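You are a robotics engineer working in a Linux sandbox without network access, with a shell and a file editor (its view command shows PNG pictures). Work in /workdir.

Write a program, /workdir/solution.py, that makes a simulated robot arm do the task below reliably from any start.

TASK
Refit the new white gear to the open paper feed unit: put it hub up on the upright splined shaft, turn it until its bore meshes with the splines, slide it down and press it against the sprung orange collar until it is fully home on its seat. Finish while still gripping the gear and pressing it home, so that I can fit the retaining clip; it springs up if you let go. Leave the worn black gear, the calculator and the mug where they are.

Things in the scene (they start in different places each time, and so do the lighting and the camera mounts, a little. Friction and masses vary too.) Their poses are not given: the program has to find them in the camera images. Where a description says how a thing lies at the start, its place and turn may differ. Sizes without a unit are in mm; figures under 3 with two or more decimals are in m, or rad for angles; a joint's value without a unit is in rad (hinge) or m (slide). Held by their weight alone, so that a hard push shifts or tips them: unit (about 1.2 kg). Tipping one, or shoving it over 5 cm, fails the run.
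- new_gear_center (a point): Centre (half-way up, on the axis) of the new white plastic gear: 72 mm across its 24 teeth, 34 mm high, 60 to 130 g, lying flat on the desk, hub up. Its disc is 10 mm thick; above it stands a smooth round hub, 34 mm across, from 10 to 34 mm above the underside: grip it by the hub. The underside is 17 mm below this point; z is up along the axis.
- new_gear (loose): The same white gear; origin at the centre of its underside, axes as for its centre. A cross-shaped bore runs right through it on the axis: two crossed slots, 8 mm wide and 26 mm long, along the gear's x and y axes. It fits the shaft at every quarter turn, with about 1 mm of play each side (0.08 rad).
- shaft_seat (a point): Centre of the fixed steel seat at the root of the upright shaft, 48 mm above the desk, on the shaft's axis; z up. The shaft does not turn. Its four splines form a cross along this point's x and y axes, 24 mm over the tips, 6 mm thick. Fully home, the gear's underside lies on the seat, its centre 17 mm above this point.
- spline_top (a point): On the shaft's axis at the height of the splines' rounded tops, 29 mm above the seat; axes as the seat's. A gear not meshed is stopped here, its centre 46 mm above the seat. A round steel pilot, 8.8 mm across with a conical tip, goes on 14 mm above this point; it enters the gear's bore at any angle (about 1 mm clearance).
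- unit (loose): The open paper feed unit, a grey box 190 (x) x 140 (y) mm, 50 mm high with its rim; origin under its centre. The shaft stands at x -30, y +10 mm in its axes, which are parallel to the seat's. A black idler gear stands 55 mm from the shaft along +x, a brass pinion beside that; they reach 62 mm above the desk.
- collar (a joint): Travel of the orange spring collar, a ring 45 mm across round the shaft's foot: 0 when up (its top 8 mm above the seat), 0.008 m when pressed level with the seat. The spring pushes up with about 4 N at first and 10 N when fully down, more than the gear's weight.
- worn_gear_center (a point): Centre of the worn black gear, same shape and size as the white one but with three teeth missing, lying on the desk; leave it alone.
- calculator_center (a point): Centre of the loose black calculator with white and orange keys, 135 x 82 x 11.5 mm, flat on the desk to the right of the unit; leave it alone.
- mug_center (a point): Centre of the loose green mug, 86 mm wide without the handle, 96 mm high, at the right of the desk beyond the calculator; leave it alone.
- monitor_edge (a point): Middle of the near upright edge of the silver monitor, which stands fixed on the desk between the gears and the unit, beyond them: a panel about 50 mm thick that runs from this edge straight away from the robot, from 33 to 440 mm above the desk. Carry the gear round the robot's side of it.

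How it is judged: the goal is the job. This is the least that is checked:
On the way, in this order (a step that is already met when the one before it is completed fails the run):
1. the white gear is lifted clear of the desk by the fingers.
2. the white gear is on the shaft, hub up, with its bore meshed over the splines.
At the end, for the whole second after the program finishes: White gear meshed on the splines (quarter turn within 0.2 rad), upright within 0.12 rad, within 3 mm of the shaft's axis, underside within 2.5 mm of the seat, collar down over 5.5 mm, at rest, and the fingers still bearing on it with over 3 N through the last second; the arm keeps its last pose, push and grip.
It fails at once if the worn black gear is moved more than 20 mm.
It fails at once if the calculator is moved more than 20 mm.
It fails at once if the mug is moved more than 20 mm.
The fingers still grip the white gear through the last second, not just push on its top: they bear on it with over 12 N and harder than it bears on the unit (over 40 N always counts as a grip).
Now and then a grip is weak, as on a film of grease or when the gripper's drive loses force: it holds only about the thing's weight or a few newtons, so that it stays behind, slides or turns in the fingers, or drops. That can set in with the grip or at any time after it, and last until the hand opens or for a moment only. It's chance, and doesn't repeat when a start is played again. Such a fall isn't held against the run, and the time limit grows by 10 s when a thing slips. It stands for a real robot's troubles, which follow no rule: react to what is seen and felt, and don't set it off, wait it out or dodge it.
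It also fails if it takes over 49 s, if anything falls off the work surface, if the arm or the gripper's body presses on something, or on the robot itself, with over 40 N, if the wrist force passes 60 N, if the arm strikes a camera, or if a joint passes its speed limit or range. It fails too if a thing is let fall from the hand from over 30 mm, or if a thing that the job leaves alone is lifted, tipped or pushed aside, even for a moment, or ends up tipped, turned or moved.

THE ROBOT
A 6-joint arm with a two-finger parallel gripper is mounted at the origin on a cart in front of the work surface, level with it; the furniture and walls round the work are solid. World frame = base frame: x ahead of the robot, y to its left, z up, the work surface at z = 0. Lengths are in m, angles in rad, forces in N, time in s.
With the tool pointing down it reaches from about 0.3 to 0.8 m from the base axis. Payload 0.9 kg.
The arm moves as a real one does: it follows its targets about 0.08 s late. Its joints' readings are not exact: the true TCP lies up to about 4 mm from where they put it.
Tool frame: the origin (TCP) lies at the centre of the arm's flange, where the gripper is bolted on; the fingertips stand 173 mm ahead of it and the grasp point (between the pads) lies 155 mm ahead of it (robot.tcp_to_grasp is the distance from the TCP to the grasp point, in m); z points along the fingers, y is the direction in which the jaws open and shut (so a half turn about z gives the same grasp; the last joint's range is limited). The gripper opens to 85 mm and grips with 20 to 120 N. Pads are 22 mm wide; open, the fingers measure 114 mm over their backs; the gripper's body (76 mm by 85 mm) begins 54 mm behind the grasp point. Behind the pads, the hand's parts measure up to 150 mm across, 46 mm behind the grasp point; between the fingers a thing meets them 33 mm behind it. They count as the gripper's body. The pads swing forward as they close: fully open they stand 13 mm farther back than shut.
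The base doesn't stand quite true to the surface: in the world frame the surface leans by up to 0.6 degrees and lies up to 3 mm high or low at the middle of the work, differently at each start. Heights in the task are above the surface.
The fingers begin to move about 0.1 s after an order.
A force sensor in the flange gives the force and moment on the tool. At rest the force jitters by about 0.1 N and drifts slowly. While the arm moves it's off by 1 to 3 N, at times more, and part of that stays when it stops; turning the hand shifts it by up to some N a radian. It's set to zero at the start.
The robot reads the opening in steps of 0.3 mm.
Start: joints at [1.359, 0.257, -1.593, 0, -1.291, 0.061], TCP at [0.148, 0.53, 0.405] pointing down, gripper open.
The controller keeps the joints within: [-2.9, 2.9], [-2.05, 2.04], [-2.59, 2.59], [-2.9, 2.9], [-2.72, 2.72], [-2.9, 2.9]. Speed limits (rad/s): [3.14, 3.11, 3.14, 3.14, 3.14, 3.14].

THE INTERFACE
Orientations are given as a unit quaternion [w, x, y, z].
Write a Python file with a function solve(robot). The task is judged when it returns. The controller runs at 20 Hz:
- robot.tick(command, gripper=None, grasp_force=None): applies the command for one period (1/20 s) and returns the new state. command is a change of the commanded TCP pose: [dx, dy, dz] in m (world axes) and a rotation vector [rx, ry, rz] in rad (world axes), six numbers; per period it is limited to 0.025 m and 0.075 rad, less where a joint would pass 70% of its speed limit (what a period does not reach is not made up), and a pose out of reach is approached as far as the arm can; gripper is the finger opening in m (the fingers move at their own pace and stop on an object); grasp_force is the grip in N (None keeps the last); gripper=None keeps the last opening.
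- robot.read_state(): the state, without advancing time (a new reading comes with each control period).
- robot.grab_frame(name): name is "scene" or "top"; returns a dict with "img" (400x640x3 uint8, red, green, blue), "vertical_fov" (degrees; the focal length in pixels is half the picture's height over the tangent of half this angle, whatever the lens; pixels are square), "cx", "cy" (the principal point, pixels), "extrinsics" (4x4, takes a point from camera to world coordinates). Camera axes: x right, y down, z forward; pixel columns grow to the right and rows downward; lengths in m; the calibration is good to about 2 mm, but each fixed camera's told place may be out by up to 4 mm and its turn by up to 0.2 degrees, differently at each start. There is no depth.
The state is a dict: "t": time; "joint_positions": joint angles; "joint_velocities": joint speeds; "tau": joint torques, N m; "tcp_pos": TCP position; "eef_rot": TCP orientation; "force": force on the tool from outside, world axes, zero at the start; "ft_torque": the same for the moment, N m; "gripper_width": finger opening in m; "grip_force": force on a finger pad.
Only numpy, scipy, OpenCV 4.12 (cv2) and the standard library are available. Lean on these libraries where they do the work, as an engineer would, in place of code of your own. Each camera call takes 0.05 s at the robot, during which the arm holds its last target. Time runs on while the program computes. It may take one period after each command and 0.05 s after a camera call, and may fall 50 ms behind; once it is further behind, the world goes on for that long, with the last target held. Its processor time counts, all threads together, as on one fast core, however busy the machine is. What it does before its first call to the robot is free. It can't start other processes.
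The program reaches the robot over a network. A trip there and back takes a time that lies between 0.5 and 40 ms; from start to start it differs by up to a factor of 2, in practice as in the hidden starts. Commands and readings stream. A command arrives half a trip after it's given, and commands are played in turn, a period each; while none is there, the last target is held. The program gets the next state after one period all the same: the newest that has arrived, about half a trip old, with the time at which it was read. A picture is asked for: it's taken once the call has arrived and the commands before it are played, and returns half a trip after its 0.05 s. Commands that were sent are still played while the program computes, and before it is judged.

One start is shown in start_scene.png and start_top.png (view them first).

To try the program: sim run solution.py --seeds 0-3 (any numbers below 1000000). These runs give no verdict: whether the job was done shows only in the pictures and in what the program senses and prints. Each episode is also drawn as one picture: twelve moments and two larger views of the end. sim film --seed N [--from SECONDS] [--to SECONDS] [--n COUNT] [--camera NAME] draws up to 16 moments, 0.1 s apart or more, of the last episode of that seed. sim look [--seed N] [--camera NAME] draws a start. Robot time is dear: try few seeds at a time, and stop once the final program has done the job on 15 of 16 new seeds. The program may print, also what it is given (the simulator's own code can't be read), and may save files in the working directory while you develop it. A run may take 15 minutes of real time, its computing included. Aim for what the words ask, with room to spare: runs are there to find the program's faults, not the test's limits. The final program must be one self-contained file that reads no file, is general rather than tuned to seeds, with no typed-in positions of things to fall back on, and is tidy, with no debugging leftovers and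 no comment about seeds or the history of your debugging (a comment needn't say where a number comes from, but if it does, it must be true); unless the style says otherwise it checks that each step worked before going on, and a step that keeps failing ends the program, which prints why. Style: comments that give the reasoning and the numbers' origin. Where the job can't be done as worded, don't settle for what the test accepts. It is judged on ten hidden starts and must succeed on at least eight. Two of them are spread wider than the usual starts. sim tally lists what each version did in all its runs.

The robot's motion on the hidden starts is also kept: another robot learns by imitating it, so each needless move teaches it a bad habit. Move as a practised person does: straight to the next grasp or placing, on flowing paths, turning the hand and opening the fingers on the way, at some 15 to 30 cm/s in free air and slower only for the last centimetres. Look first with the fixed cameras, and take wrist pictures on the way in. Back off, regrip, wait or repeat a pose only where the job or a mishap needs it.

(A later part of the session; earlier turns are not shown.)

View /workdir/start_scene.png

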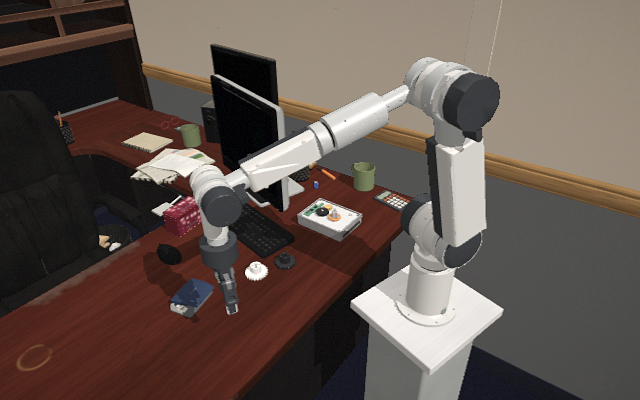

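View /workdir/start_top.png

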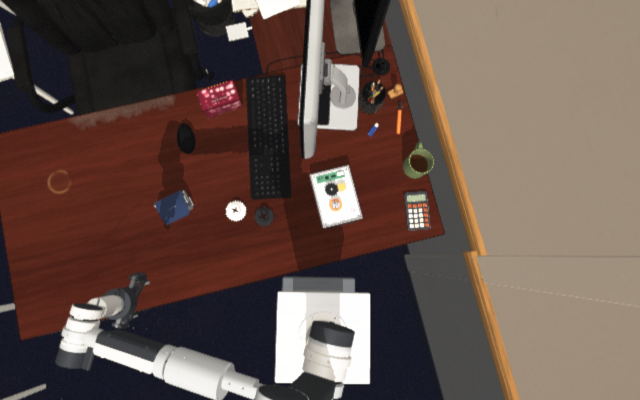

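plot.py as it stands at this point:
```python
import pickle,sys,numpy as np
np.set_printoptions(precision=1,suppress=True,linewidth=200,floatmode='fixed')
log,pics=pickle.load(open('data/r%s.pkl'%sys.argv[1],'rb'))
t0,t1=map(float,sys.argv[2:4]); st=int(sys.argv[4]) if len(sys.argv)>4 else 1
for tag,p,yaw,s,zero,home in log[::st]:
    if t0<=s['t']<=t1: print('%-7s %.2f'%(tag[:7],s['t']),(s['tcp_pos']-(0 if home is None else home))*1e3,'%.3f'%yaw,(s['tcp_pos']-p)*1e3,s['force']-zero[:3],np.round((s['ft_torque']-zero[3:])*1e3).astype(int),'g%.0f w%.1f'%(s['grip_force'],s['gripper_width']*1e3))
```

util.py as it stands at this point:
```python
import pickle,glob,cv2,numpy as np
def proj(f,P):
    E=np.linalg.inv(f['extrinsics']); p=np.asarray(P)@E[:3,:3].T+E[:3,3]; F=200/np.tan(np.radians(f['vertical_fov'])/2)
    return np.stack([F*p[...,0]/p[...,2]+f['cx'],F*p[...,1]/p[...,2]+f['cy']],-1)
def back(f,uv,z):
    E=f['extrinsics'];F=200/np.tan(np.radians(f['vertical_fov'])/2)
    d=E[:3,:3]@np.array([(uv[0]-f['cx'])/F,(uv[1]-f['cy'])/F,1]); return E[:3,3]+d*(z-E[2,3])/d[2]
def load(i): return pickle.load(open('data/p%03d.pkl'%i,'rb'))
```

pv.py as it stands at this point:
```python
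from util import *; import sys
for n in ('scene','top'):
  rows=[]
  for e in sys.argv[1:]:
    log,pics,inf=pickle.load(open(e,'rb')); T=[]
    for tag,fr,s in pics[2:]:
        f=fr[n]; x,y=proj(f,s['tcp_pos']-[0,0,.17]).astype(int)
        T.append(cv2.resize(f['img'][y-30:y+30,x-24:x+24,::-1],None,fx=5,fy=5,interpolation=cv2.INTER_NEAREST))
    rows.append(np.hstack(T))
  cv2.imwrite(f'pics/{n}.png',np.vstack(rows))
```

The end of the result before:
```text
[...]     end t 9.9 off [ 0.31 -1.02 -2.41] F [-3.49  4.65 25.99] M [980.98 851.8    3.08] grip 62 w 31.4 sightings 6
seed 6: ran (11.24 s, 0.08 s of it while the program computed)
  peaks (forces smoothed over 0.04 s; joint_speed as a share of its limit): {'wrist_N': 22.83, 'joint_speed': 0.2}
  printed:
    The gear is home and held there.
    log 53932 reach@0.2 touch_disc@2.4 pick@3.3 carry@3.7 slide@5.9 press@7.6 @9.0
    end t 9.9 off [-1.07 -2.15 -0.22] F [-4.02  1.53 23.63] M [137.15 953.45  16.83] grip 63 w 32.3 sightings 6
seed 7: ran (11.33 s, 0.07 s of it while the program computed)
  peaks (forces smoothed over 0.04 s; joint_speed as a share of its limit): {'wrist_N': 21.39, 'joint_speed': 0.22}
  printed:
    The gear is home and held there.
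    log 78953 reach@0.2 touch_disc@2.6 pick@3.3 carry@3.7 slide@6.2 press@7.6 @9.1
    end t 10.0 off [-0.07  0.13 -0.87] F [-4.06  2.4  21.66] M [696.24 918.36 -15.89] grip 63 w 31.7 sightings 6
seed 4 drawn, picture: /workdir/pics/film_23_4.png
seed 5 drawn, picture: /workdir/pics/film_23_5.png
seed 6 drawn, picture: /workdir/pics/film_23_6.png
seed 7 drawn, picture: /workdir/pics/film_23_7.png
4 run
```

```bash
cd /workdir; sed -i 's/^PRESS = 20.0 .*/PRESS = 18.0        # well over the 10 N of the spring, far below the 60 N limit of the wrist/' solution.py
cat > hooks.py <<'E'

def _mk(kind,*a):
    st={'n':0,'k':0,'done':False}
    if kind=='aim':
        pick=Job.pick
        def p(self):
            r=pick(self)
            if not st['done'] and self.home is not None: self.home=self.home+np.array(a)*1e-3; st['done']=True
            return r
        Job.pick=p; return None
    if kind=='yaw':
        init=Job.__init__
        def i(self,r): init(self,r); self.bore_angle+=a[0]
        Job.__init__=i; return None
    def hook(s,tag,c,g,f):
        if tag==a[0] or st['n']>=a[1]: st['n']+=1
        if st['n']>=a[1] and not st['done']:
            st['k']+=1
            if kind=='weak':
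                if g is not None and g>0.04: st['done']=True
                else: f=20
            if kind=='drop':
                g=0.038 if st['k']<=4 else 0.0
                st['done']=st['k']>4
        return c,g,f
    return hook
E
cat > inj.sh <<'E'
# usage: inj.sh seed "args" ...
while [ $# -gt 0 ]; do s=$1; a=$2; shift 2
 (cat solution.py hooks.py; echo "_HOOK=_mk($a)"; cat dev_tail.py) > inj_$s.py
 echo "== $a"; sim run inj_$s.py --seeds $s | grep -v '^1 run\|printed:'; rm inj_$s.py
done
E
sh inj.sh 8 "'aim',6,5,0" 9 "'yaw',0.5" 10 "'weak','carry',14" 11 "'drop','carry',16"
```

```text
== 'aim',6,5,0
seed 8: stopped at 49.00 s: out of time (49.0 s, 0.07 s of it while the program computed)
  peaks (forces smoothed over 0.04 s; joint_speed as a share of its limit): {'wrist_N': 19.63, 'joint_speed': 0.32}
    14.8 s: the gear did not mesh
    23.4 s: the gear did not mesh
    31.6 s: the gear did not mesh
    40.0 s: the gear did not mesh
    48.2 s: the gear did not mesh
    log 35225 reach@0.2 touch_disc@2.2 pick@3.3 carry@3.7 slide@6.0 sweep@7.7 slide@8.8 sweep@9.3 regrip@14.9 touch_disc@15.4 regrip@16.0 slide@16.4 sweep@17.8 regrip@23.4 touch_disc@23.9 regrip@24.5 slide@24.9 sweep@26.0 regrip@31.6 touch_disc@32.1 regrip@32.6 slide@33.0 sweep@34.4 regrip@40.0 touch_disc@40.5 regrip@41.2 slide@41.5 sweep@42.7 regrip@48.3 touch_disc@48.8
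    end t 49.0 off [-4.73 -9.84 27.86] F [-2.58  8.94 -0.01] M [  5.61 -14.37 -91.8 ] grip 0 w 56.1 sightings 6
seed 8 drawn, picture: /workdir/pics/film_24_8.png
== 'yaw',0.5
seed 9: ran (19.32 s, 0.06 s of it while the program computed)
  peaks (forces smoothed over 0.04 s; joint_speed as a share of its limit): {'wrist_N': 26.65, 'joint_speed': 0.34}
    13.3 s: the gear did not mesh
    The gear is home and held there.
    log 57663 reach@0.2 touch_disc@2.3 pick@3.4 carry@3.8 slide@6.1 sweep@7.7 regrip@13.3 touch_disc@13.8 regrip@15.5 press@15.8 @17.1
    end t 18.0 off [-0.45 -2.64  0.26] F [-7.4  -0.19 25.21] M [ -82.04 1498.2    -0.55] grip 66 w 32.6 sightings 6
seed 9 drawn, picture: /workdir/pics/film_25_9.png
== 'weak','carry',14
seed 10: ran (11.36 s, 0.1 s of it while the program computed)
  peaks (forces smoothed over 0.04 s; joint_speed as a share of its limit): {'wrist_N': 23.24, 'joint_speed': 0.19}
    The gear is home and held there.
    log 86836 reach@0.3 touch_disc@2.5 pick@3.4 carry@3.8 slide@6.2 press@7.7 @9.1
    end t 10.1 off [ 0.07 -0.06 -0.29] F [-4.9   2.91 24.24] M [ 585.55 1013.36  -29.06] grip 63 w 32.0 sightings 6
seed 10 drawn, picture: /workdir/pics/film_26_10.png
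== 'drop','carry',16
seed 11: ran (26.07 s, 0.05 s of it while the program computed)
  peaks (forces smoothed over 0.04 s; joint_speed as a share of its limit): {'wrist_N': 24.84, 'joint_speed': 0.21}
    3.8 s: the grip went weak
    6.6 s: the grip went weak
    6.8 s: the gear slipped out of the fingers
    13.7 s: the fingers did not get a firm hold on the hub
    The gear is home and held there.
    log 70228 reach@0.2 touch_disc@2.0 pick@3.3 carry@3.7 set_down@3.8 touch_disc@4.7 pick@5.4 carry@5.8 set_down@6.6 @6.9 search@6.9 reach@7.5 touch_disc@10.3 pick@13.1 search@13.8 reach@14.3 touch_disc@17.3 pick@18.3 carry@18.7 slide@21.0 press@22.4 @23.8
    end t 24.8 off [ 0.15  0.16 -0.76] F [-5.07  2.3  24.95] M [ 445.99 1049.27  -18.76] grip 62 w 32.0 sightings 14
    weak (3.76, 'carry') (6.56, 'carry')
seed 11 drawn, picture: /workdir/pics/film_27_11.png
```

```bash
cd /workdir; python3 plot.py 35225 6.3 11 2; python3 plot.py 35225 11 15 6; echo; python3 plot.py 57663 7 16 3
```

```bash
cd /workdir; python3 plot.py 70228 3.2 7.6 2;  python3 plot.py 70228 12 14.5 2; python3 plot.py 86836 4.2 5 2; sim film --seed 11 --from 6.3 --to 15 --n 16 --camera top
```

```text
slide   6.33 [ 0.1  0.2 44.0] -0.287 [0.1 0.2 2.3] [-0.0  0.8  0.2] [ 12  -6 -28] g59 w32.0
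slide   6.42 [ 0.1  0.1 41.7] -0.287 [0.1 0.1 2.2] [-0.1  0.1 -0.0] [ 11 -12  -8] g59 w32.0
slide   6.53 [ 0.1  0.1 39.4] -0.287 [0.1 0.1 2.2] [ 0.3 -1.3  0.6] [-235  -45   -9] g60 w32.0
slide   6.62 [ 0.5 -0.2 37.5] -0.287 [0.3 0.5 2.0] [ 1.2 -1.7  0.6] [-458 -191    7] g60 w32.0
slide   6.72 [ 0.4 -0.9 35.8] -0.287 [-0.2  0.6  1.2] [0.2 2.0 1.6] [378 -23 -35] g60 w32.0
slide   6.83 [ 0.3 -1.1 34.6] -0.287 [-0.0 -0.7  1.1] [-0.7  3.0  2.4] [564 170 -31] g60 w32.0
slide   6.92 [ 0.0 -1.0 33.8] -0.287 [-0.1 -1.7  0.9] [-0.0  1.8  3.0] [336  24 -27] g60 w32.0
slide   7.03 [-0.0 -0.7 33.4] -0.287 [-0.1 -1.5  1.1] [-0.2 -2.7  3.2] [-589   79    1] g60 w32.0
slide   7.12 [-0.0 -0.6 33.1] -0.287 [ 0.1 -0.2  1.4] [-0.4 -2.3  3.1] [-535   67   17] g60 w32.0
slide   7.22 [ 0.1 -0.6 32.5] -0.287 [0.3 0.6 1.2] [-0.2 -1.1  3.7] [-268   24    4] g60 w32.0
slide   7.33 [ 0.2 -0.6 32.0] -0.287 [0.4 0.8 1.1] [ 0.2 -0.8  4.2] [-147   13    6] g60 w32.0
slide   7.42 [ 0.2 -0.6 31.5] -0.287 [0.4 0.8 1.0] [-0.0 -0.8  5.0] [-105  -28   13] g60 w32.0
slide   7.53 [ 0.2 -0.6 31.2] -0.287 [0.4 0.8 0.9] [ 0.1 -0.7  5.6] [-114  -42   -7] g60 w32.0
slide   7.62 [ 0.1 -0.7 30.9] -0.287 [0.4 0.7 0.9] [0.5 1.0 5.5] [192 -96  -7] g60 w32.0
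sweep   7.72 [ 0.0 -0.8 30.6] -0.252 [0.2 0.6 0.7] [0.4 3.2 4.8] [ 549 -149  -36] g60 w32.0
sweep   7.83 [-0.1 -0.7 30.4] -0.217 [-0.0  0.2  0.6] [0.8 4.1 5.4] [751 -77 -31] g60 w32.0
sweep   7.92 [-0.3 -0.6 30.2] -0.182 [-0.2 -0.3  0.4] [0.8 3.7 4.5] [908 -46 -39] g60 w32.0
sweep   8.03 [-0.5 -0.5 30.0] -0.147 [-0.5 -1.0  0.4] [0.7 4.2 4.4] [889 -44 -45] g60 w32.0
sweep   8.12 [-0.6 -0.4 29.8] -0.112 [-0.7 -1.6  0.4] [-0.2  2.8  4.8] [680  97 -34] g60 w32.0
sweep   8.22 [-0.7  0.0 29.6] -0.077 [-0.7 -1.6  0.3] [-0.2 -0.3  4.8] [186 206 -19] g60 w32.0
sweep   8.32 [-0.9  0.2 29.4] -0.042 [-0.8 -1.5  0.2] [0.4 1.7 4.6] [526 171   5] g60 w32.0
sweep   8.43 [-0.9  0.4 29.3] -0.102 [-0.6 -1.6  0.2] [-0.3 -3.0  4.5] [-505  278   35] g60 w32.0
sweep   8.53 [-0.7  0.4 29.2] -0.162 [-0.3 -1.2  0.4] [ 0.2 -4.6  3.4] [-843   22   66] g60 w32.0
sweep   8.62 [-0.5  0.3 29.2] -0.222 [-0.1 -0.5  0.7] [ 1.2 -4.1  4.1] [-829 -161   58] g60 w32.0
sweep   8.72 [-0.3  0.3 29.0] -0.282 [-0.1  0.2  0.6] [ 1.8 -4.2  5.6] [-892 -288   60] g60 w32.0
slide   8.82 [-0.2  0.0 28.8] -0.300 [-0.5  1.1  0.4] [ 2.5 -2.9 11.1] [-693 -452   75] g61 w32.0
slide   8.93 [-0.1 -0.4 28.7] -0.300 [-0.6  1.1  0.0] [-1.0  6.1 17.2] [1026  345  -37] g61 w32.0
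slide   9.03 [-0.1 -0.4 28.7] -0.300 [-0.3  0.1 -0.4] [-0.2  5.2 16.5] [898 197 -24] g61 w32.0
slide   9.12 [-0.1 -0.4 28.7] -0.300 [-0.2 -0.5 -0.9] [ 0.6  4.1 15.9] [736  15 -21] g61 w32.0
slide   9.22 [-0.1 -0.4 28.7] -0.300 [-0.2 -0.8 -1.3] [ 1.5  3.7 15.6] [ 616 -186   12] g61 w32.0
sweep   9.32 [-0.2 -0.4 28.7] -0.265 [-0.3 -0.9 -1.8] [ 2.8  5.2 15.9] [ 954 -408  -70] g61 w32.0
sweep   9.43 [-0.2 -0.2 28.8] -0.230 [-0.5 -1.2 -2.4] [ 2.7  4.7 12.1] [ 819 -475  -85] g61 w32.0
sweep   9.53 [-0.3  0.1 28.8] -0.195 [-0.8 -1.2 -2.9] [2.0 1.6 9.7] [ 175 -441  -52] g60 w32.0
sweep   9.62 [-0.4  0.2 28.8] -0.160 [-1.0 -1.1 -3.3] [2.9 1.7 8.3] [ 343 -422  -40] g60 w32.0
sweep   9.72 [-0.5  0.4 28.8] -0.125 [-1.3 -1.1 -3.5] [2.4 1.6 7.8] [ 461 -345  -44] g60 w32.0
sweep   9.82 [-0.6  0.6 28.8] -0.090 [-1.5 -1.1 -3.6] [2.6 0.7 7.2] [ 285 -207  -36] g60 w32.0
sweep   9.93 [-0.7  0.7 28.8] -0.055 [-1.7 -1.0 -3.7] [1.7 1.5 6.9] [393 -85 -35] g60 w32.0
sweep   10.03 [-0.7  0.8 28.8] -0.115 [-1.7 -1.1 -3.8] [ 2.9 -1.5  5.3] [-139 -320   40] g60 w32.0
sweep   10.12 [-0.6  0.7 28.9] -0.175 [-1.9 -0.8 -3.6] [ 2.9 -3.5  3.3] [-605 -476   87] g60 w32.0
sweep   10.22 [-0.5  0.7 29.0] -0.212 [-2.2 -0.3 -3.1] [ 1.9 -3.2  0.3] [-509 -309   78] g60 w32.0
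sweep   10.32 [-0.4  0.7 29.0] -0.227 [-2.4  0.3 -2.4] [ 0.1 -2.3 -3.9] [-350   51   42] g60 w32.0
sweep   10.43 [-0.2  0.7 29.3] -0.236 [-2.1  0.5 -1.6] [-1.5 -0.4 -6.3] [-18 265   0] g60 w31.7
sweep   10.53 [ 0.2  0.6 29.6] -0.245 [-1.4  0.4 -0.6] [-1.9  0.2 -6.2] [106 280   3] g60 w31.7
sweep   10.62 [ 0.4  0.6 29.8] -0.254 [-0.9  0.2  0.1] [-1.6 -0.1 -5.8] [ 14 291 -15] g60 w31.7
sweep   10.72 [ 0.5  0.6 29.9] -0.262 [-0.6  0.3  0.8] [-2.3 -1.0 -4.8] [-82 392   2] g60 w31.7
sweep   10.82 [ 0.7  0.6 29.8] -0.271 [0.0 0.3 1.3] [-3.3  0.8 -0.9] [154 619 -11] g61 w31.7
sweep   10.93 [ 0.9  0.5 29.8] -0.280 [1.0 0.1 1.9] [-4.0  0.5 -0.4] [130 700  -1] g61 w31.7
sweep   11.12 [ 1.2  0.5 29.4] -0.310 [ 2.2 -0.2  2.3] [-2.2  0.9  5.6] [113 450 -30] g61 w31.7
sweep   11.43 [ 1.3  0.0 29.1] -0.415 [2.5 0.6 2.4] [-0.4 -1.5  3.7] [-493  -55   32] g61 w31.7
sweep   11.72 [ 1.3 -0.9 29.0] -0.520 [2.4 0.6 3.1] [-0.3 -0.4  8.1] [-350  -54   11] g62 w31.7
sweep   12.03 [ 1.2 -1.9 28.9] -0.625 [2.0 0.6 2.4] [-0.2 -0.3  7.7] [-384 -144   -4] g62 w31.7
sweep   12.32 [ 0.9 -2.9 28.9] -0.730 [1.6 0.6 1.9] [-1.1  1.8  8.0] [-300   -4   -7] g62 w31.7
sweep   12.62 [ 0.7 -3.8 28.9] -0.835 [1.4 0.5 1.5] [-1.8  2.5  7.2] [-216  123   -7] g62 w31.7
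sweep   12.93 [ 0.4 -4.6 28.9] -0.940 [1.2 0.5 1.3] [-1.4  2.9  5.7] [-253   54  -24] g61 w31.7
sweep   13.22 [ 0.1 -5.5 28.9] -1.045 [1.2 0.5 1.5] [-2.0  2.9  4.8] [-359  169  -34] g61 w31.7
sweep   13.53 [-0.1 -6.3 28.8] -1.150 [1.2 0.4 1.4] [-1.9  1.1  7.0] [-666  246    5] g62 w31.7
sweep   13.82 [-0.3 -7.1 28.8] -1.255 [1.3 0.5 1.1] [-2.0  3.1  6.9] [-731  229  -20] g62 w31.7
sweep   14.12 [-0.7 -7.9 28.8] -1.360 [1.3 0.5 0.7] [-2.4  3.4  7.6] [-693  270   -3] g62 w31.7
sweep   14.43 [-1.0 -8.6 28.8] -1.465 [1.3 0.5 0.2] [-1.6  4.0  7.8] [-555  315    7] g62 w31.7
sweep   14.72 [-1.4 -9.2 28.8] -1.570 [ 1.3  0.5 -0.4] [-1.7  5.6  8.1] [-427  367    5] g62 w31.7

slide   7.07 [-1.0  0.8 31.7] -0.095 [ 0.1 -1.2  1.7] [ 0.1 -0.2  0.0] [-1 17 11] g60 w32.3
slide   7.22 [-1.0  1.5 29.0] -0.095 [ 0.2 -0.5  2.5] [-1.7 -2.2 12.6] [-304  464   19] g62 w32.3
slide   7.37 [-0.9  1.5 28.6] -0.095 [ 0.3 -0.4 -0.1] [-2.6 -1.6 21.0] [-237  568   33] g64 w32.3
slide   7.52 [-0.9  1.5 28.7] -0.095 [ 0.4 -0.4 -1.0] [-2.5 -1.6 21.1] [-252  557   18] g64 w32.3
slide   7.67 [-0.9  1.5 28.8] -0.095 [ 0.3 -0.4 -1.8] [-0.1 -1.5 15.6] [-262   87   25] g62 w32.3
sweep   7.82 [-1.0  1.6 28.9] -0.043 [ 0.2 -0.4 -2.5] [1.2 0.4 8.4] [  61 -216  -11] g61 w32.3
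sweep   7.97 [-1.3  1.5 28.9] 0.010 [-0.0 -0.4 -2.6] [ 0.9 -0.1  5.4] [ -5 -76   5] g60 w32.3
sweep   8.12 [-1.3  1.5 28.9] 0.062 [-0.1 -0.4 -2.4] [-0.1  0.0  3.5] [32 47 -5] g60 w32.3
sweep   8.27 [-1.4  1.5 28.9] 0.115 [-0.2 -0.4 -2.0] [0.5 0.3 2.0] [56 35 12] g60 w32.3
sweep   8.42 [-1.4  1.6 28.9] 0.129 [-0.1 -0.4 -1.4] [0.0 0.5 1.0] [ 0 38  2] g60 w32.3
sweep   8.57 [-1.4  1.8 28.9] 0.107 [-0.1 -0.1 -0.6] [-0.4  0.2  0.9] [-69  88   7] g60 w32.3
sweep   8.72 [-1.4  1.9 28.8] 0.084 [-0.1  0.0  0.1] [-0.3  0.7  1.5] [-28 139  -2] g60 w32.3
sweep   8.87 [-1.3  1.9 28.9] 0.068 [0.1 0.0 0.8] [-0.7  0.2  1.8] [-20 253   8] g60 w32.3
sweep   9.02 [-1.2  1.9 28.8] 0.029 [0.5 0.1 1.1] [-1.9 -0.7  6.0] [-220  434   31] g61 w32.3
sweep   9.17 [-1.2  1.9 28.8] -0.024 [0.8 0.2 0.9] [-1.6 -0.8  7.9] [-247  391   29] g61 w32.3
sweep   9.32 [-1.3  1.9 29.0] -0.076 [0.8 0.3 1.0] [-0.4 -0.8  5.1] [-201  111   13] g61 w32.3
sweep   9.47 [-1.3  1.9 29.0] -0.129 [0.8 0.3 1.1] [-0.1 -1.6  6.2] [-195   74   34] g61 w32.3
sweep   9.62 [-1.2  1.9 29.1] -0.181 [0.8 0.3 1.0] [-0.4 -1.2  7.8] [-208   22   36] g61 w32.3
sweep   9.77 [-1.2  1.9 29.2] -0.234 [0.8 0.3 0.9] [-0.1 -1.2  5.3] [-135  -37   31] g60 w32.3
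sweep   9.92 [-1.2  1.9 29.2] -0.286 [0.8 0.3 1.0] [ 0.3 -1.7  5.2] [-131  -50   32] g60 w32.3
sweep   10.07 [-1.2  1.9 29.2] -0.339 [0.8 0.3 1.2] [-0.2 -1.5  5.1] [-110  -64   51] g60 w32.3
sweep   10.22 [-1.2  1.9 29.2] -0.391 [0.9 0.3 1.3] [-0.6 -1.0  5.2] [-93   3  31] g60 w32.3
sweep   10.37 [-1.2  1.9 29.2] -0.444 [0.9 0.3 1.4] [-0.1 -1.5  4.8] [-71 -21  65] g60 w32.3
sweep   10.52 [-1.1  1.9 29.2] -0.496 [1.0 0.3 1.6] [-0.5 -1.8  4.4] [-56 -33  28] g60 w32.3
sweep   10.67 [-1.1  1.9 29.1] -0.549 [1.0 0.3 1.8] [-0.6 -1.7  5.1] [  7 -48  41] g60 w32.3
sweep   10.82 [-1.1  1.9 29.1] -0.601 [1.0 0.3 1.8] [-0.3 -1.5  5.3] [  3 -77  59] g60 w32.3
sweep   10.97 [-1.0  1.9 29.1] -0.654 [1.1 0.3 1.9] [-0.5 -2.5  5.2] [-149 -142   52] g60 w32.3
sweep   11.12 [-1.0  1.9 29.0] -0.706 [1.0 0.4 2.1] [-1.1 -2.9  5.4] [-241 -111   59] g60 w32.3
sweep   11.27 [-1.0  1.9 29.0] -0.759 [1.0 0.5 2.2] [-1.0 -3.8  4.8] [-350  -94   62] g60 w32.3
sweep   11.42 [-1.0  1.9 29.0] -0.811 [0.9 0.8 2.3] [-1.3 -5.2  4.6] [-552  -81   62] g60 w32.3
sweep   11.57 [-1.0  1.9 29.0] -0.864 [0.8 1.5 2.5] [-2.6 -5.6  4.6] [-592   57   45] g60 w32.3
sweep   11.72 [-1.1  1.9 28.9] -0.916 [0.8 2.1 2.7] [-2.4 -5.5  4.6] [-552   39   78] g60 w32.3
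sweep   11.87 [-1.1  1.8 28.9] -0.969 [0.8 2.0 2.8] [-2.9 -5.1  6.1] [-486   67   94] g60 w32.3
sweep   12.02 [-1.1  1.8 28.9] -1.020 [0.9 2.0 2.8] [-2.3 -5.8  5.3] [-640   40   93] g60 w32.3
sweep   12.17 [-1.1  1.8 28.8] -1.072 [0.9 2.0 2.9] [-3.1 -4.8  5.0] [-478   72   89] g60 w32.3
sweep   12.32 [-1.0  1.8 28.8] -1.123 [0.9 2.0 3.0] [-2.8 -5.8  5.6] [-752   19   95] g60 w32.3
sweep   12.47 [-0.9  1.8 28.9] -1.173 [1.0 2.4 3.1] [-2.7 -6.5  6.2] [-914  -89  108] g60 w32.3
sweep   12.62 [-0.8  1.3 28.9] -1.221 [1.0 2.3 3.1] [-1.3 -4.6  4.8] [-582 -275  120] g60 w32.3
sweep   12.77 [-0.7  0.8 28.9] -1.268 [0.7 2.3 3.3] [-1.0 -4.4  4.5] [-328 -368  119] g60 w32.3
sweep   12.92 [-0.7  0.5 28.9] -1.315 [0.4 2.4 3.4] [-0.8 -5.0  6.8] [-499 -442  126] g61 w32.3
sweep   13.07 [-0.6 -0.1 28.6] -1.359 [-0.0  2.3  2.9] [-0.3 -4.5  9.6] [-540 -609  129] g61 w32.3
sweep   13.22 [-0.4 -0.5 28.7] -1.404 [-0.1  2.2  2.5] [-2.3 -5.8  8.5] [-556 -269  133] g61 w32.3
regrip  13.37 [-0.4 -0.7 28.7] -1.419 [-0.1  2.0  2.4] [-2.6 -6.1  8.4] [-763 -268  142] g61 w32.3
regrip  13.52 [-0.7 -0.8 27.8] -1.419 [-0.4  1.9  1.5] [-3.6 -2.5  1.2] [  9  -1 104] g0 w52.8
regrip  13.67 [-1.0 -1.7 26.7] -1.419 [-0.7  1.0  0.4] [-3.8 -2.3  1.0] [-10 -29  79] g0 w56.1
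touch_d 13.82 [-0.6 -2.3 26.6] -1.419 [-0.3  0.4  1.1] [-3.6 -2.4  1.0] [  9 -34  89] g0 w56.1
touch_d 13.97 [-0.6 -2.5 25.0] -1.419 [-0.3  0.2  1.9] [-3.6 -2.7  1.1] [ -1 -12  93] g0 w56.1
touch_d 14.12 [ 0.3 -2.6 23.0] -1.419 [0.6 0.1 2.2] [-3.9 -2.3  1.2] [ -1 -18  96] g0 w56.1
touch_d 14.27 [ 1.0 -2.6 21.1] -1.419 [1.3 0.1 2.8] [-3.8 -2.2  1.2] [ 11 -25  96] g0 w56.1
touch_d 14.42 [ 0.5 -2.6 18.2] -1.419 [0.8 0.1 2.3] [-3.2 -2.5  0.9] [  2 -24  93] g0 w56.1
touch_d 14.57 [ 0.1 -2.6 15.4] -1.419 [0.4 0.1 1.9] [-3.4 -2.6  1.4] [ 15 -12  80] g0 w56.1
touch_d 14.72 [-0.1 -2.6 12.9] -1.419 [0.2 0.1 1.8] [-3.7 -2.8  1.5] [23 -7 86] g0 w56.1
touch_d 14.87 [-0.2 -2.6 10.4] -1.419 [0.1 0.1 1.7] [-3.5 -2.5  1.6] [ 4 -9 83] g0 w56.1
touch_d 15.02 [-0.2 -2.6  8.0] -1.419 [0.1 0.1 1.6] [-3.4 -2.0  1.7] [ 11 -24  99] g0 w56.1
touch_d 15.17 [-0.2 -2.6  5.5] -1.419 [0.1 0.1 1.6] [-3.1 -2.5  1.6] [ 12 -30  92] g0 w56.1
touch_d 15.32 [-0.2 -2.6  3.7] -1.419 [ 0.1  0.1 -5.5] [-0.5 -1.1  2.6] [-230   67   11] g2 w56.1
regrip  15.47 [-1.4 -2.6  6.6] -1.419 [-1.1  0.1 -2.5] [-0.0 -0.5 -0.4] [-17 -12   3] g0 w56.1
regrip  15.62 [-1.5 -2.6  7.3] -1.419 [-1.2  0.1 -1.8] [ 0.1 -0.3 -0.8] [-13  -1   3] g0 w42.7
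regrip  15.77 [-0.9 -2.6  8.6] -1.419 [-0.6  0.1 -0.5] [ 0.0 -0.3 -1.5] [  2 -10   3] g60 w32.6
press   15.92 [-0.8 -2.6  8.6] -1.419 [-0.5  0.1  3.4] [ 0.0 -0.3 -2.0] [ 10  14 -13] g60 w32.6
```

```text
touch_d 3.20 [398.4 390.4 173.2] -0.523 [-0.0 -0.0 -4.4] [-0.5 -0.8 -1.4] [-43  19   8] g0 w56.1
pick    3.30 [398.2 390.2 175.0] -0.523 [-0.3 -0.2 -2.6] [-0.3 -0.1 -0.8] [-14  16  13] g0 w56.1
pick    3.45 [398.1 390.1 175.8] -0.523 [-0.3 -0.3 -1.8] [ 1.4 -1.5  0.6] [-318 -314   -4] g1 w42.7
pick    3.55 [398.1 390.1 176.7] -0.523 [-0.4 -0.3 -0.9] [-0.8 -0.9  0.8] [ -82 -101   16] g61 w31.4
carry   3.71 [-53.8 476.0 -49.9] -0.523 [-0.3 -0.3 -1.8] [-0.2  0.1 -1.7] [-7  5 -5] g62 w31.4
set_dow 3.81 [-54.1 475.8 -47.7] -0.523 [-0.6 -0.5 -3.0] [ 0.2 -0.1 -1.9] [-17  13  -2] g15 w32.3
set_dow 3.91 [-54.1 475.8 -44.8] -0.523 [-0.6 -0.6  0.7] [-0.0  0.2 -1.3] [-7  1 24] g12 w32.3
set_dow 4.01 [-54.1 475.8 -44.7] -0.523 [-0.5 -0.5  2.4] [-0.2  0.1 -1.7] [-20  -7  10] g12 w32.3
set_dow 4.11 [-53.8 476.0 -44.7] -0.523 [-0.3 -0.3  4.0] [-0.4 -0.2 -1.1] [-16   8  12] g12 w32.3
set_dow 4.21 [-53.6 476.3 -46.5] -0.523 [-0.0  0.0  3.8] [-0.4 -0.4 -1.4] [ -1  -3 -12] g12 w32.3
set_dow 4.31 [-53.5 476.4 -49.0] -0.523 [0.0 0.1 2.9] [-0.2 -0.1 -1.6] [-4  4  7] g12 w32.3
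set_dow 4.41 [-53.5 476.4 -50.0] -0.523 [ 0.0  0.1 -1.0] [ 0.2 -0.2 -0.8] [ -6 -19  17] g12 w32.3
set_dow 4.51 [-53.4 476.5 -49.9] -0.523 [ 0.1  0.2 -1.0] [-0.3  0.1 -0.3] [-6 14  9] g0 w38.1
set_dow 4.61 [-53.5 476.4 -49.9] -0.523 [ 0.0  0.1 -0.9] [-0.1  0.1 -0.3] [-10   1   6] g0 w53.1
touch_d 4.71 [-53.5 476.4 -49.9] -0.523 [-0.0  0.1 -0.1] [ 0.1 -0.2 -0.4] [-2  5 19] g0 w56.1
touch_d 4.81 [-53.5 476.4 -49.9] -0.523 [-0.0  0.0  1.5] [ 0.2 -0.1 -0.4] [-15   2  -7] g0 w56.1
touch_d 4.91 [-53.4 476.5 -49.9] -0.523 [0.1 0.2 3.1] [-0.1  0.1 -0.6] [-28  12  20] g0 w56.1
touch_d 5.01 [-53.1 476.8 -50.5] -0.523 [0.4 0.5 4.1] [-0.3 -0.3 -0.3] [-12   2  12] g0 w56.1
touch_d 5.11 [-53.0 476.9 -52.6] -0.523 [0.5 0.6 3.6] [-0.6 -0.1 -0.0] [ 0 10 10] g0 w56.1
touch_d 5.21 [-52.9 477.0 -54.6] -0.523 [0.6 0.7 3.2] [-2.4 -2.3 16.4] [-738  113  -23] g8 w56.1
touch_d 5.31 [-53.0 476.9 -53.7] -0.523 [ 0.5  0.6 -4.1] [-0.5 -0.4 -0.7] [-28  17 -19] g0 w56.1
pick    5.41 [-53.3 476.6 -51.2] -0.523 [ 0.2  0.3 -1.6] [-0.2 -0.1  0.3] [7 3 1] g0 w56.1
pick    5.56 [-53.4 476.5 -50.6] -0.523 [ 0.1  0.2 -1.1] [-0.0 -0.1 -0.4] [-7 -6  9] g0 w42.7
pick    5.66 [-53.4 476.5 -49.9] -0.523 [ 0.1  0.2 -0.3] [-1.2 -0.7  2.7] [-42 -65  -1] g63 w31.4
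carry   5.81 [-53.2 476.8 -49.9] -0.523 [ 0.2  0.2 -1.3] [-0.0 -0.3 -1.5] [-17  -8 -23] g62 w31.4
carry   5.91 [-53.5 476.5 -47.7] -0.522 [-0.1 -0.0 -5.4] [ 0.6  0.6 -1.8] [  9  -7 -24] g62 w31.4
carry   6.01 [-54.2 475.7 -40.0] -0.521 [ -0.9  -0.2 -11.5] [ 0.1  0.1 -2.8] [-12  26   2] g62 w31.4
carry   6.11 [-54.8 474.9 -24.1] -0.516 [ -2.1   4.3 -14.0] [-0.8  1.0 -1.0] [43 13 12] g62 w31.4
carry   6.21 [-53.4 470.3  -4.2] -0.508 [-2.4 14.2 -8.2] [0.1 2.2 0.1] [133 -14   3] g62 w31.4
carry   6.31 [-51.2 454.0  10.2] -0.494 [-2.8 22.2 -4.2] [-0.3  1.3 -1.1] [67 10  8] g62 w31.4
carry   6.41 [-48.3 428.4  19.7] -0.476 [-3.0 23.3 -2.1] [-0.2  0.5 -1.1] [-1  9  1] g62 w31.4
carry   6.51 [-45.0 401.1  26.8] -0.454 [-2.6 23.0 -0.9] [-0.7  0.8 -1.8] [ 6 -6  8] g62 w31.4
set_dow 6.61 [-41.6 374.0  32.6] -0.442 [-1.7 17.7  0.6] [-0.4 -0.3  0.0] [-70 -25  12] g0 w37.8
set_dow 6.71 [-39.2 355.8  36.6] -0.442 [-0.2  7.4  3.1] [ 1.2 -0.7 -1.1] [-84 -13   1] g0 w38.1
set_dow 6.81 [-38.4 349.2  36.8] -0.442 [0.4 2.5 3.0] [ 0.5  0.4 -0.6] [-50  -8  -5] g0 w24.7
search  6.91 [-38.7 348.0  36.1] -0.442 [0.1 1.4 2.2] [ 0.7  0.3 -0.2] [  3   4 -13] g0 w9.8
search  7.01 [-38.9 347.9  35.9] -0.442 [-0.0  1.3  2.0] [ 0.2  0.4 -0.4] [-13   5  -9] g0 w8.2
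search  7.11 [-39.0 347.8  35.7] -0.442 [-0.2  1.1  1.8] [-0.1  0.5 -0.2] [13 -2 13] g0 w22.9
search  7.21 [-39.0 347.5  35.6] -0.442 [-0.2  0.8  1.7] [0.0 0.3 0.1] [ 3  4 -1] g0 w37.8
search  7.31 [-38.9 347.2  35.5] -0.442 [-0.1  0.5  1.6] [ 0.1  0.5 -0.1] [-6 10  1] g0 w52.8
reach   7.46 [-38.8 346.9  35.2] -0.442 [0.0 0.2 0.1] [ 0.1 -0.0 -0.3] [ 5 -1  8] g0 w56.1
reach   7.56 [-39.4 346.4  35.2] -0.442 [-0.6 -0.2 -6.4] [ 0.2  0.3 -0.4] [ 28 -36  -9] g0 w56.1
touch_d 12.06 [ -41.9 -238.5  -38.4] -1.270 [0.0 0.1 1.6] [-1.0  1.8  0.5] [  8 -12  19] g0 w56.1
touch_d 12.16 [ -41.9 -238.5  -40.0] -1.270 [0.1 0.1 1.6] [-0.8  1.8  0.8] [  2 -18  14] g0 w56.1
touch_d 12.26 [ -41.9 -238.5  -41.6] -1.270 [0.0 0.1 1.6] [-0.8  1.3  0.3] [-7  2  0] g0 w56.1
touch_d 12.36 [ -41.9 -238.5  -43.2] -1.270 [0.1 0.1 1.7] [-0.9  1.6  0.5] [ -3 -16  17] g0 w56.1
touch_d 12.46 [ -41.9 -238.5  -44.8] -1.270 [0.0 0.1 1.6] [-0.8  1.9  0.2] [-21  -5   3] g0 w56.1
touch_d 12.56 [ -41.9 -238.5  -46.4] -1.270 [0.0 0.1 1.6] [-1.0  1.7  0.2] [-8 -3 23] g0 w56.1
touch_d 12.66 [ -41.9 -238.5  -48.0] -1.270 [0.0 0.1 1.6] [-1.1  2.0 -0.3] [ -1 -15  24] g0 w56.1
touch_d 12.76 [ -41.9 -238.5  -49.6] -1.270 [0.1 0.1 1.7] [-0.8  1.7 -0.2] [ -1 -12  14] g0 w56.1
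touch_d 12.86 [ -41.9 -238.5  -51.2] -1.270 [0.0 0.1 1.6] [-1.1  1.9  0.2] [ -6 -15  15] g0 w56.1
touch_d 12.96 [ -41.8 -238.6  -51.6] -1.270 [ 0.1  0.1 -5.0] [-2.7  2.4 23.0] [203 527  21] g11 w56.1
touch_d 13.06 [ -42.2 -238.3  -49.7] -1.270 [-0.2  0.3 -3.1] [0.0 0.4 0.5] [ -4 -26   4] g0 w56.1
pick    13.16 [ -42.4 -238.2  -48.9] -1.270 [-0.4  0.5 -2.3] [-0.0  0.3 -0.1] [ -2 -11 -10] g0 w56.1
pick    13.26 [ -42.4 -238.1  -48.4] -1.270 [-0.5  0.5 -1.8] [-0.0  0.3 -0.3] [ -9   6 -13] g0 w42.7
pick    13.36 [ -42.3 -238.2  -47.6] -1.270 [-0.4  0.4 -1.0] [ 0.1 -1.2  4.1] [-296   -8   -8] g2 w27.8
pick    13.46 [ -42.3 -238.2  -46.9] -1.270 [-0.4  0.5 -0.3] [ 0.0  0.4 -0.4] [9 2 0] g0 w12.8
pick    13.56 [ -42.4 -238.2  -46.8] -1.270 [-0.4  0.5 -0.2] [ 0.1  0.1 -0.2] [-11   9  -8] g0 w0.3
pick    13.66 [ -42.4 -238.2  -46.7] -1.270 [-0.4  0.5 -0.2] [ 0.2  0.1 -0.3] [-7  0  4] g0 w0.0
search  13.76 [ -42.4 -238.2  -46.6] -1.270 [-0.4  0.5 -0.0] [ 0.2  0.2 -0.3] [-17   0  -1] g0 w0.0
search  13.86 [ -42.3 -238.2  -46.5] -1.270 [-0.4  0.5  0.0] [-0.0  0.3 -0.5] [12  5 10] g0 w5.8
search  13.96 [ -42.4 -238.2  -46.5] -1.270 [-0.4  0.5  0.1] [ 0.2  0.4 -0.5] [-3 -5 14] g0 w20.7
search  14.06 [ -42.2 -238.3  -46.4] -1.270 [-0.3  0.4  0.2] [-0.3  0.4 -0.2] [-4 15 11] g0 w35.7
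search  14.16 [ -42.0 -238.4  -46.2] -1.270 [-0.1  0.2  0.4] [-0.2  0.1 -0.4] [-15  -2   8] g0 w50.6
reach   14.31 [ -42.0 -238.5  -46.1] -1.270 [-0.0  0.2 -1.3] [ 0.1  0.3 -0.8] [-17  -3   3] g0 w56.1
reach   14.41 [ -42.1 -238.4  -43.7] -1.269 [-0.2  0.3 -5.0] [-0.3  0.1 -0.8] [  3 -15  -1] g0 w56.1
carry   4.26 [ 38.1 384.4  15.9] -0.708 [ 1.8 22.4 -3.8] [-0.7  2.0 -0.4] [121  -7   4] g60 w32.0
carry   4.36 [ 35.6 359.1  25.8] -0.712 [ 1.9 23.8 -1.7] [-0.7 -0.2 -2.0] [28  9 18] g60 w32.0
carry   4.46 [ 33.2 331.6  33.3] -0.718 [ 2.2 23.4 -0.4] [-0.4 -1.3 -1.0] [ -2 -15   5] g60 w32.0
carry   4.56 [ 30.6 304.2  39.2] -0.723 [ 2.4 23.2  0.1] [-0.1 -0.4 -0.9] [ -4  22 -18] g60 w32.0
carry   4.66 [ 28.1 276.7  44.4] -0.730 [ 2.6 23.2  0.3] [-0.6 -0.4 -1.1] [-12  32 -10] g60 w32.0
carry   4.76 [ 25.5 249.3  49.3] -0.736 [ 2.8 23.1  0.4] [-0.3  0.8 -1.6] [ 9 21  6] g60 w32.0
carry   4.86 [ 22.9 221.8  54.0] -0.742 [ 2.9 23.0  0.5] [ 0.4  0.7 -1.2] [  3   6 -13] g60 w32.0
carry   4.96 [ 20.3 194.3  58.6] -0.748 [ 3.1 22.9  0.5] [ 0.6  0.3 -1.9] [-12   4  -7] g60 w32.0
picture: /workdir/pics/part_0_11.png
```

View /workdir/pics/part_0_11.png

```bash
cd /workdir; sim film --seed 8 --from 6 --to 15 --n 4; cat > pv.py <<'E'
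from util import *; import sys
log,pics=pickle.load(open('data/r%s.pkl'%sys.argv[1],'rb'))
T=[]
for tag,n,f,s in pics:
    if n=='top': T.append(cv2.resize(f['img'][100:300,170:470,::-1],None,fx=2.5,fy=2.5,interpolation=cv2.INTER_CUBIC))
while len(T)%2: T.append(T[0]*0)
cv2.imwrite('pics/top.png',np.vstack([np.hstack(T[i:i+2]) for i in range(0,len(T),2)]))
E
python3 pv.py 70228
```

View /workdir/pics/top.png

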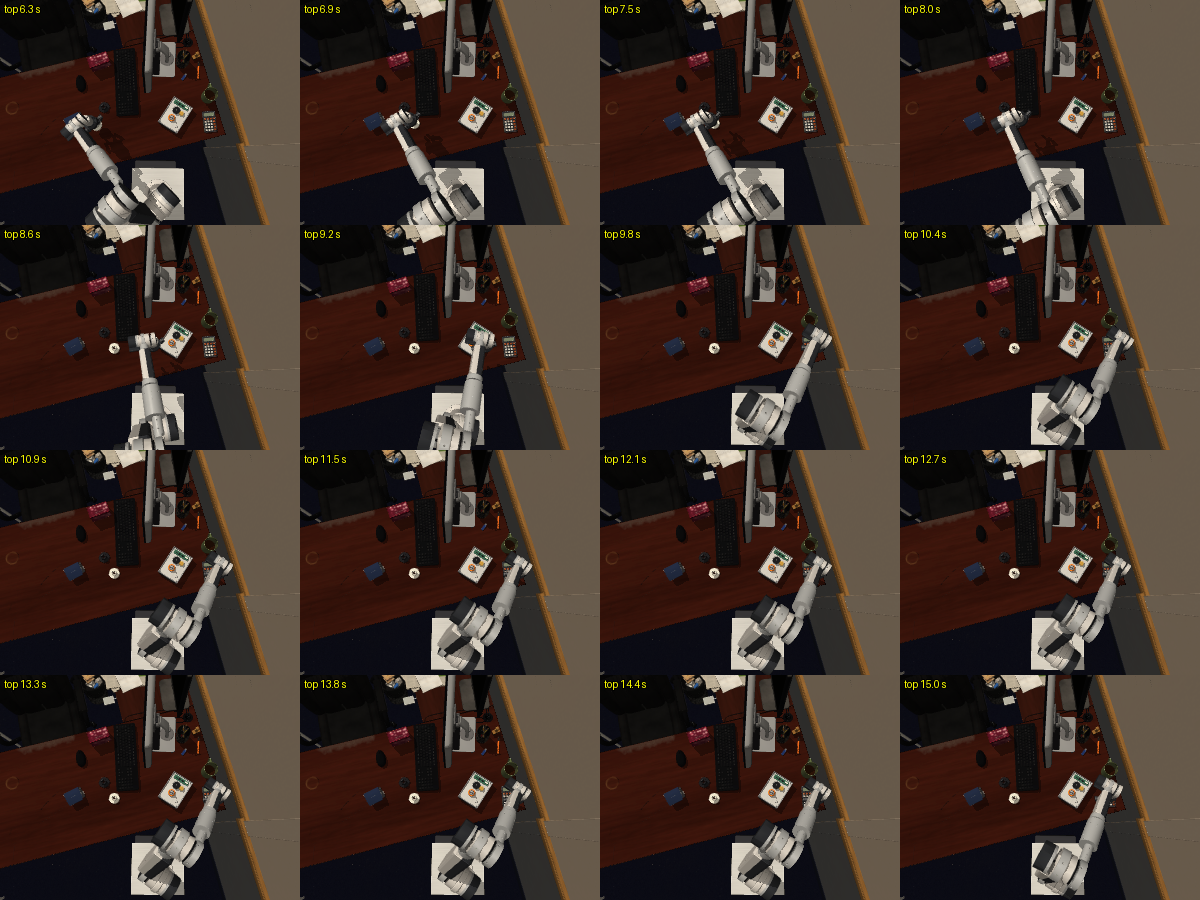

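```text
picture: /workdir/pics/part_1_8.png
```

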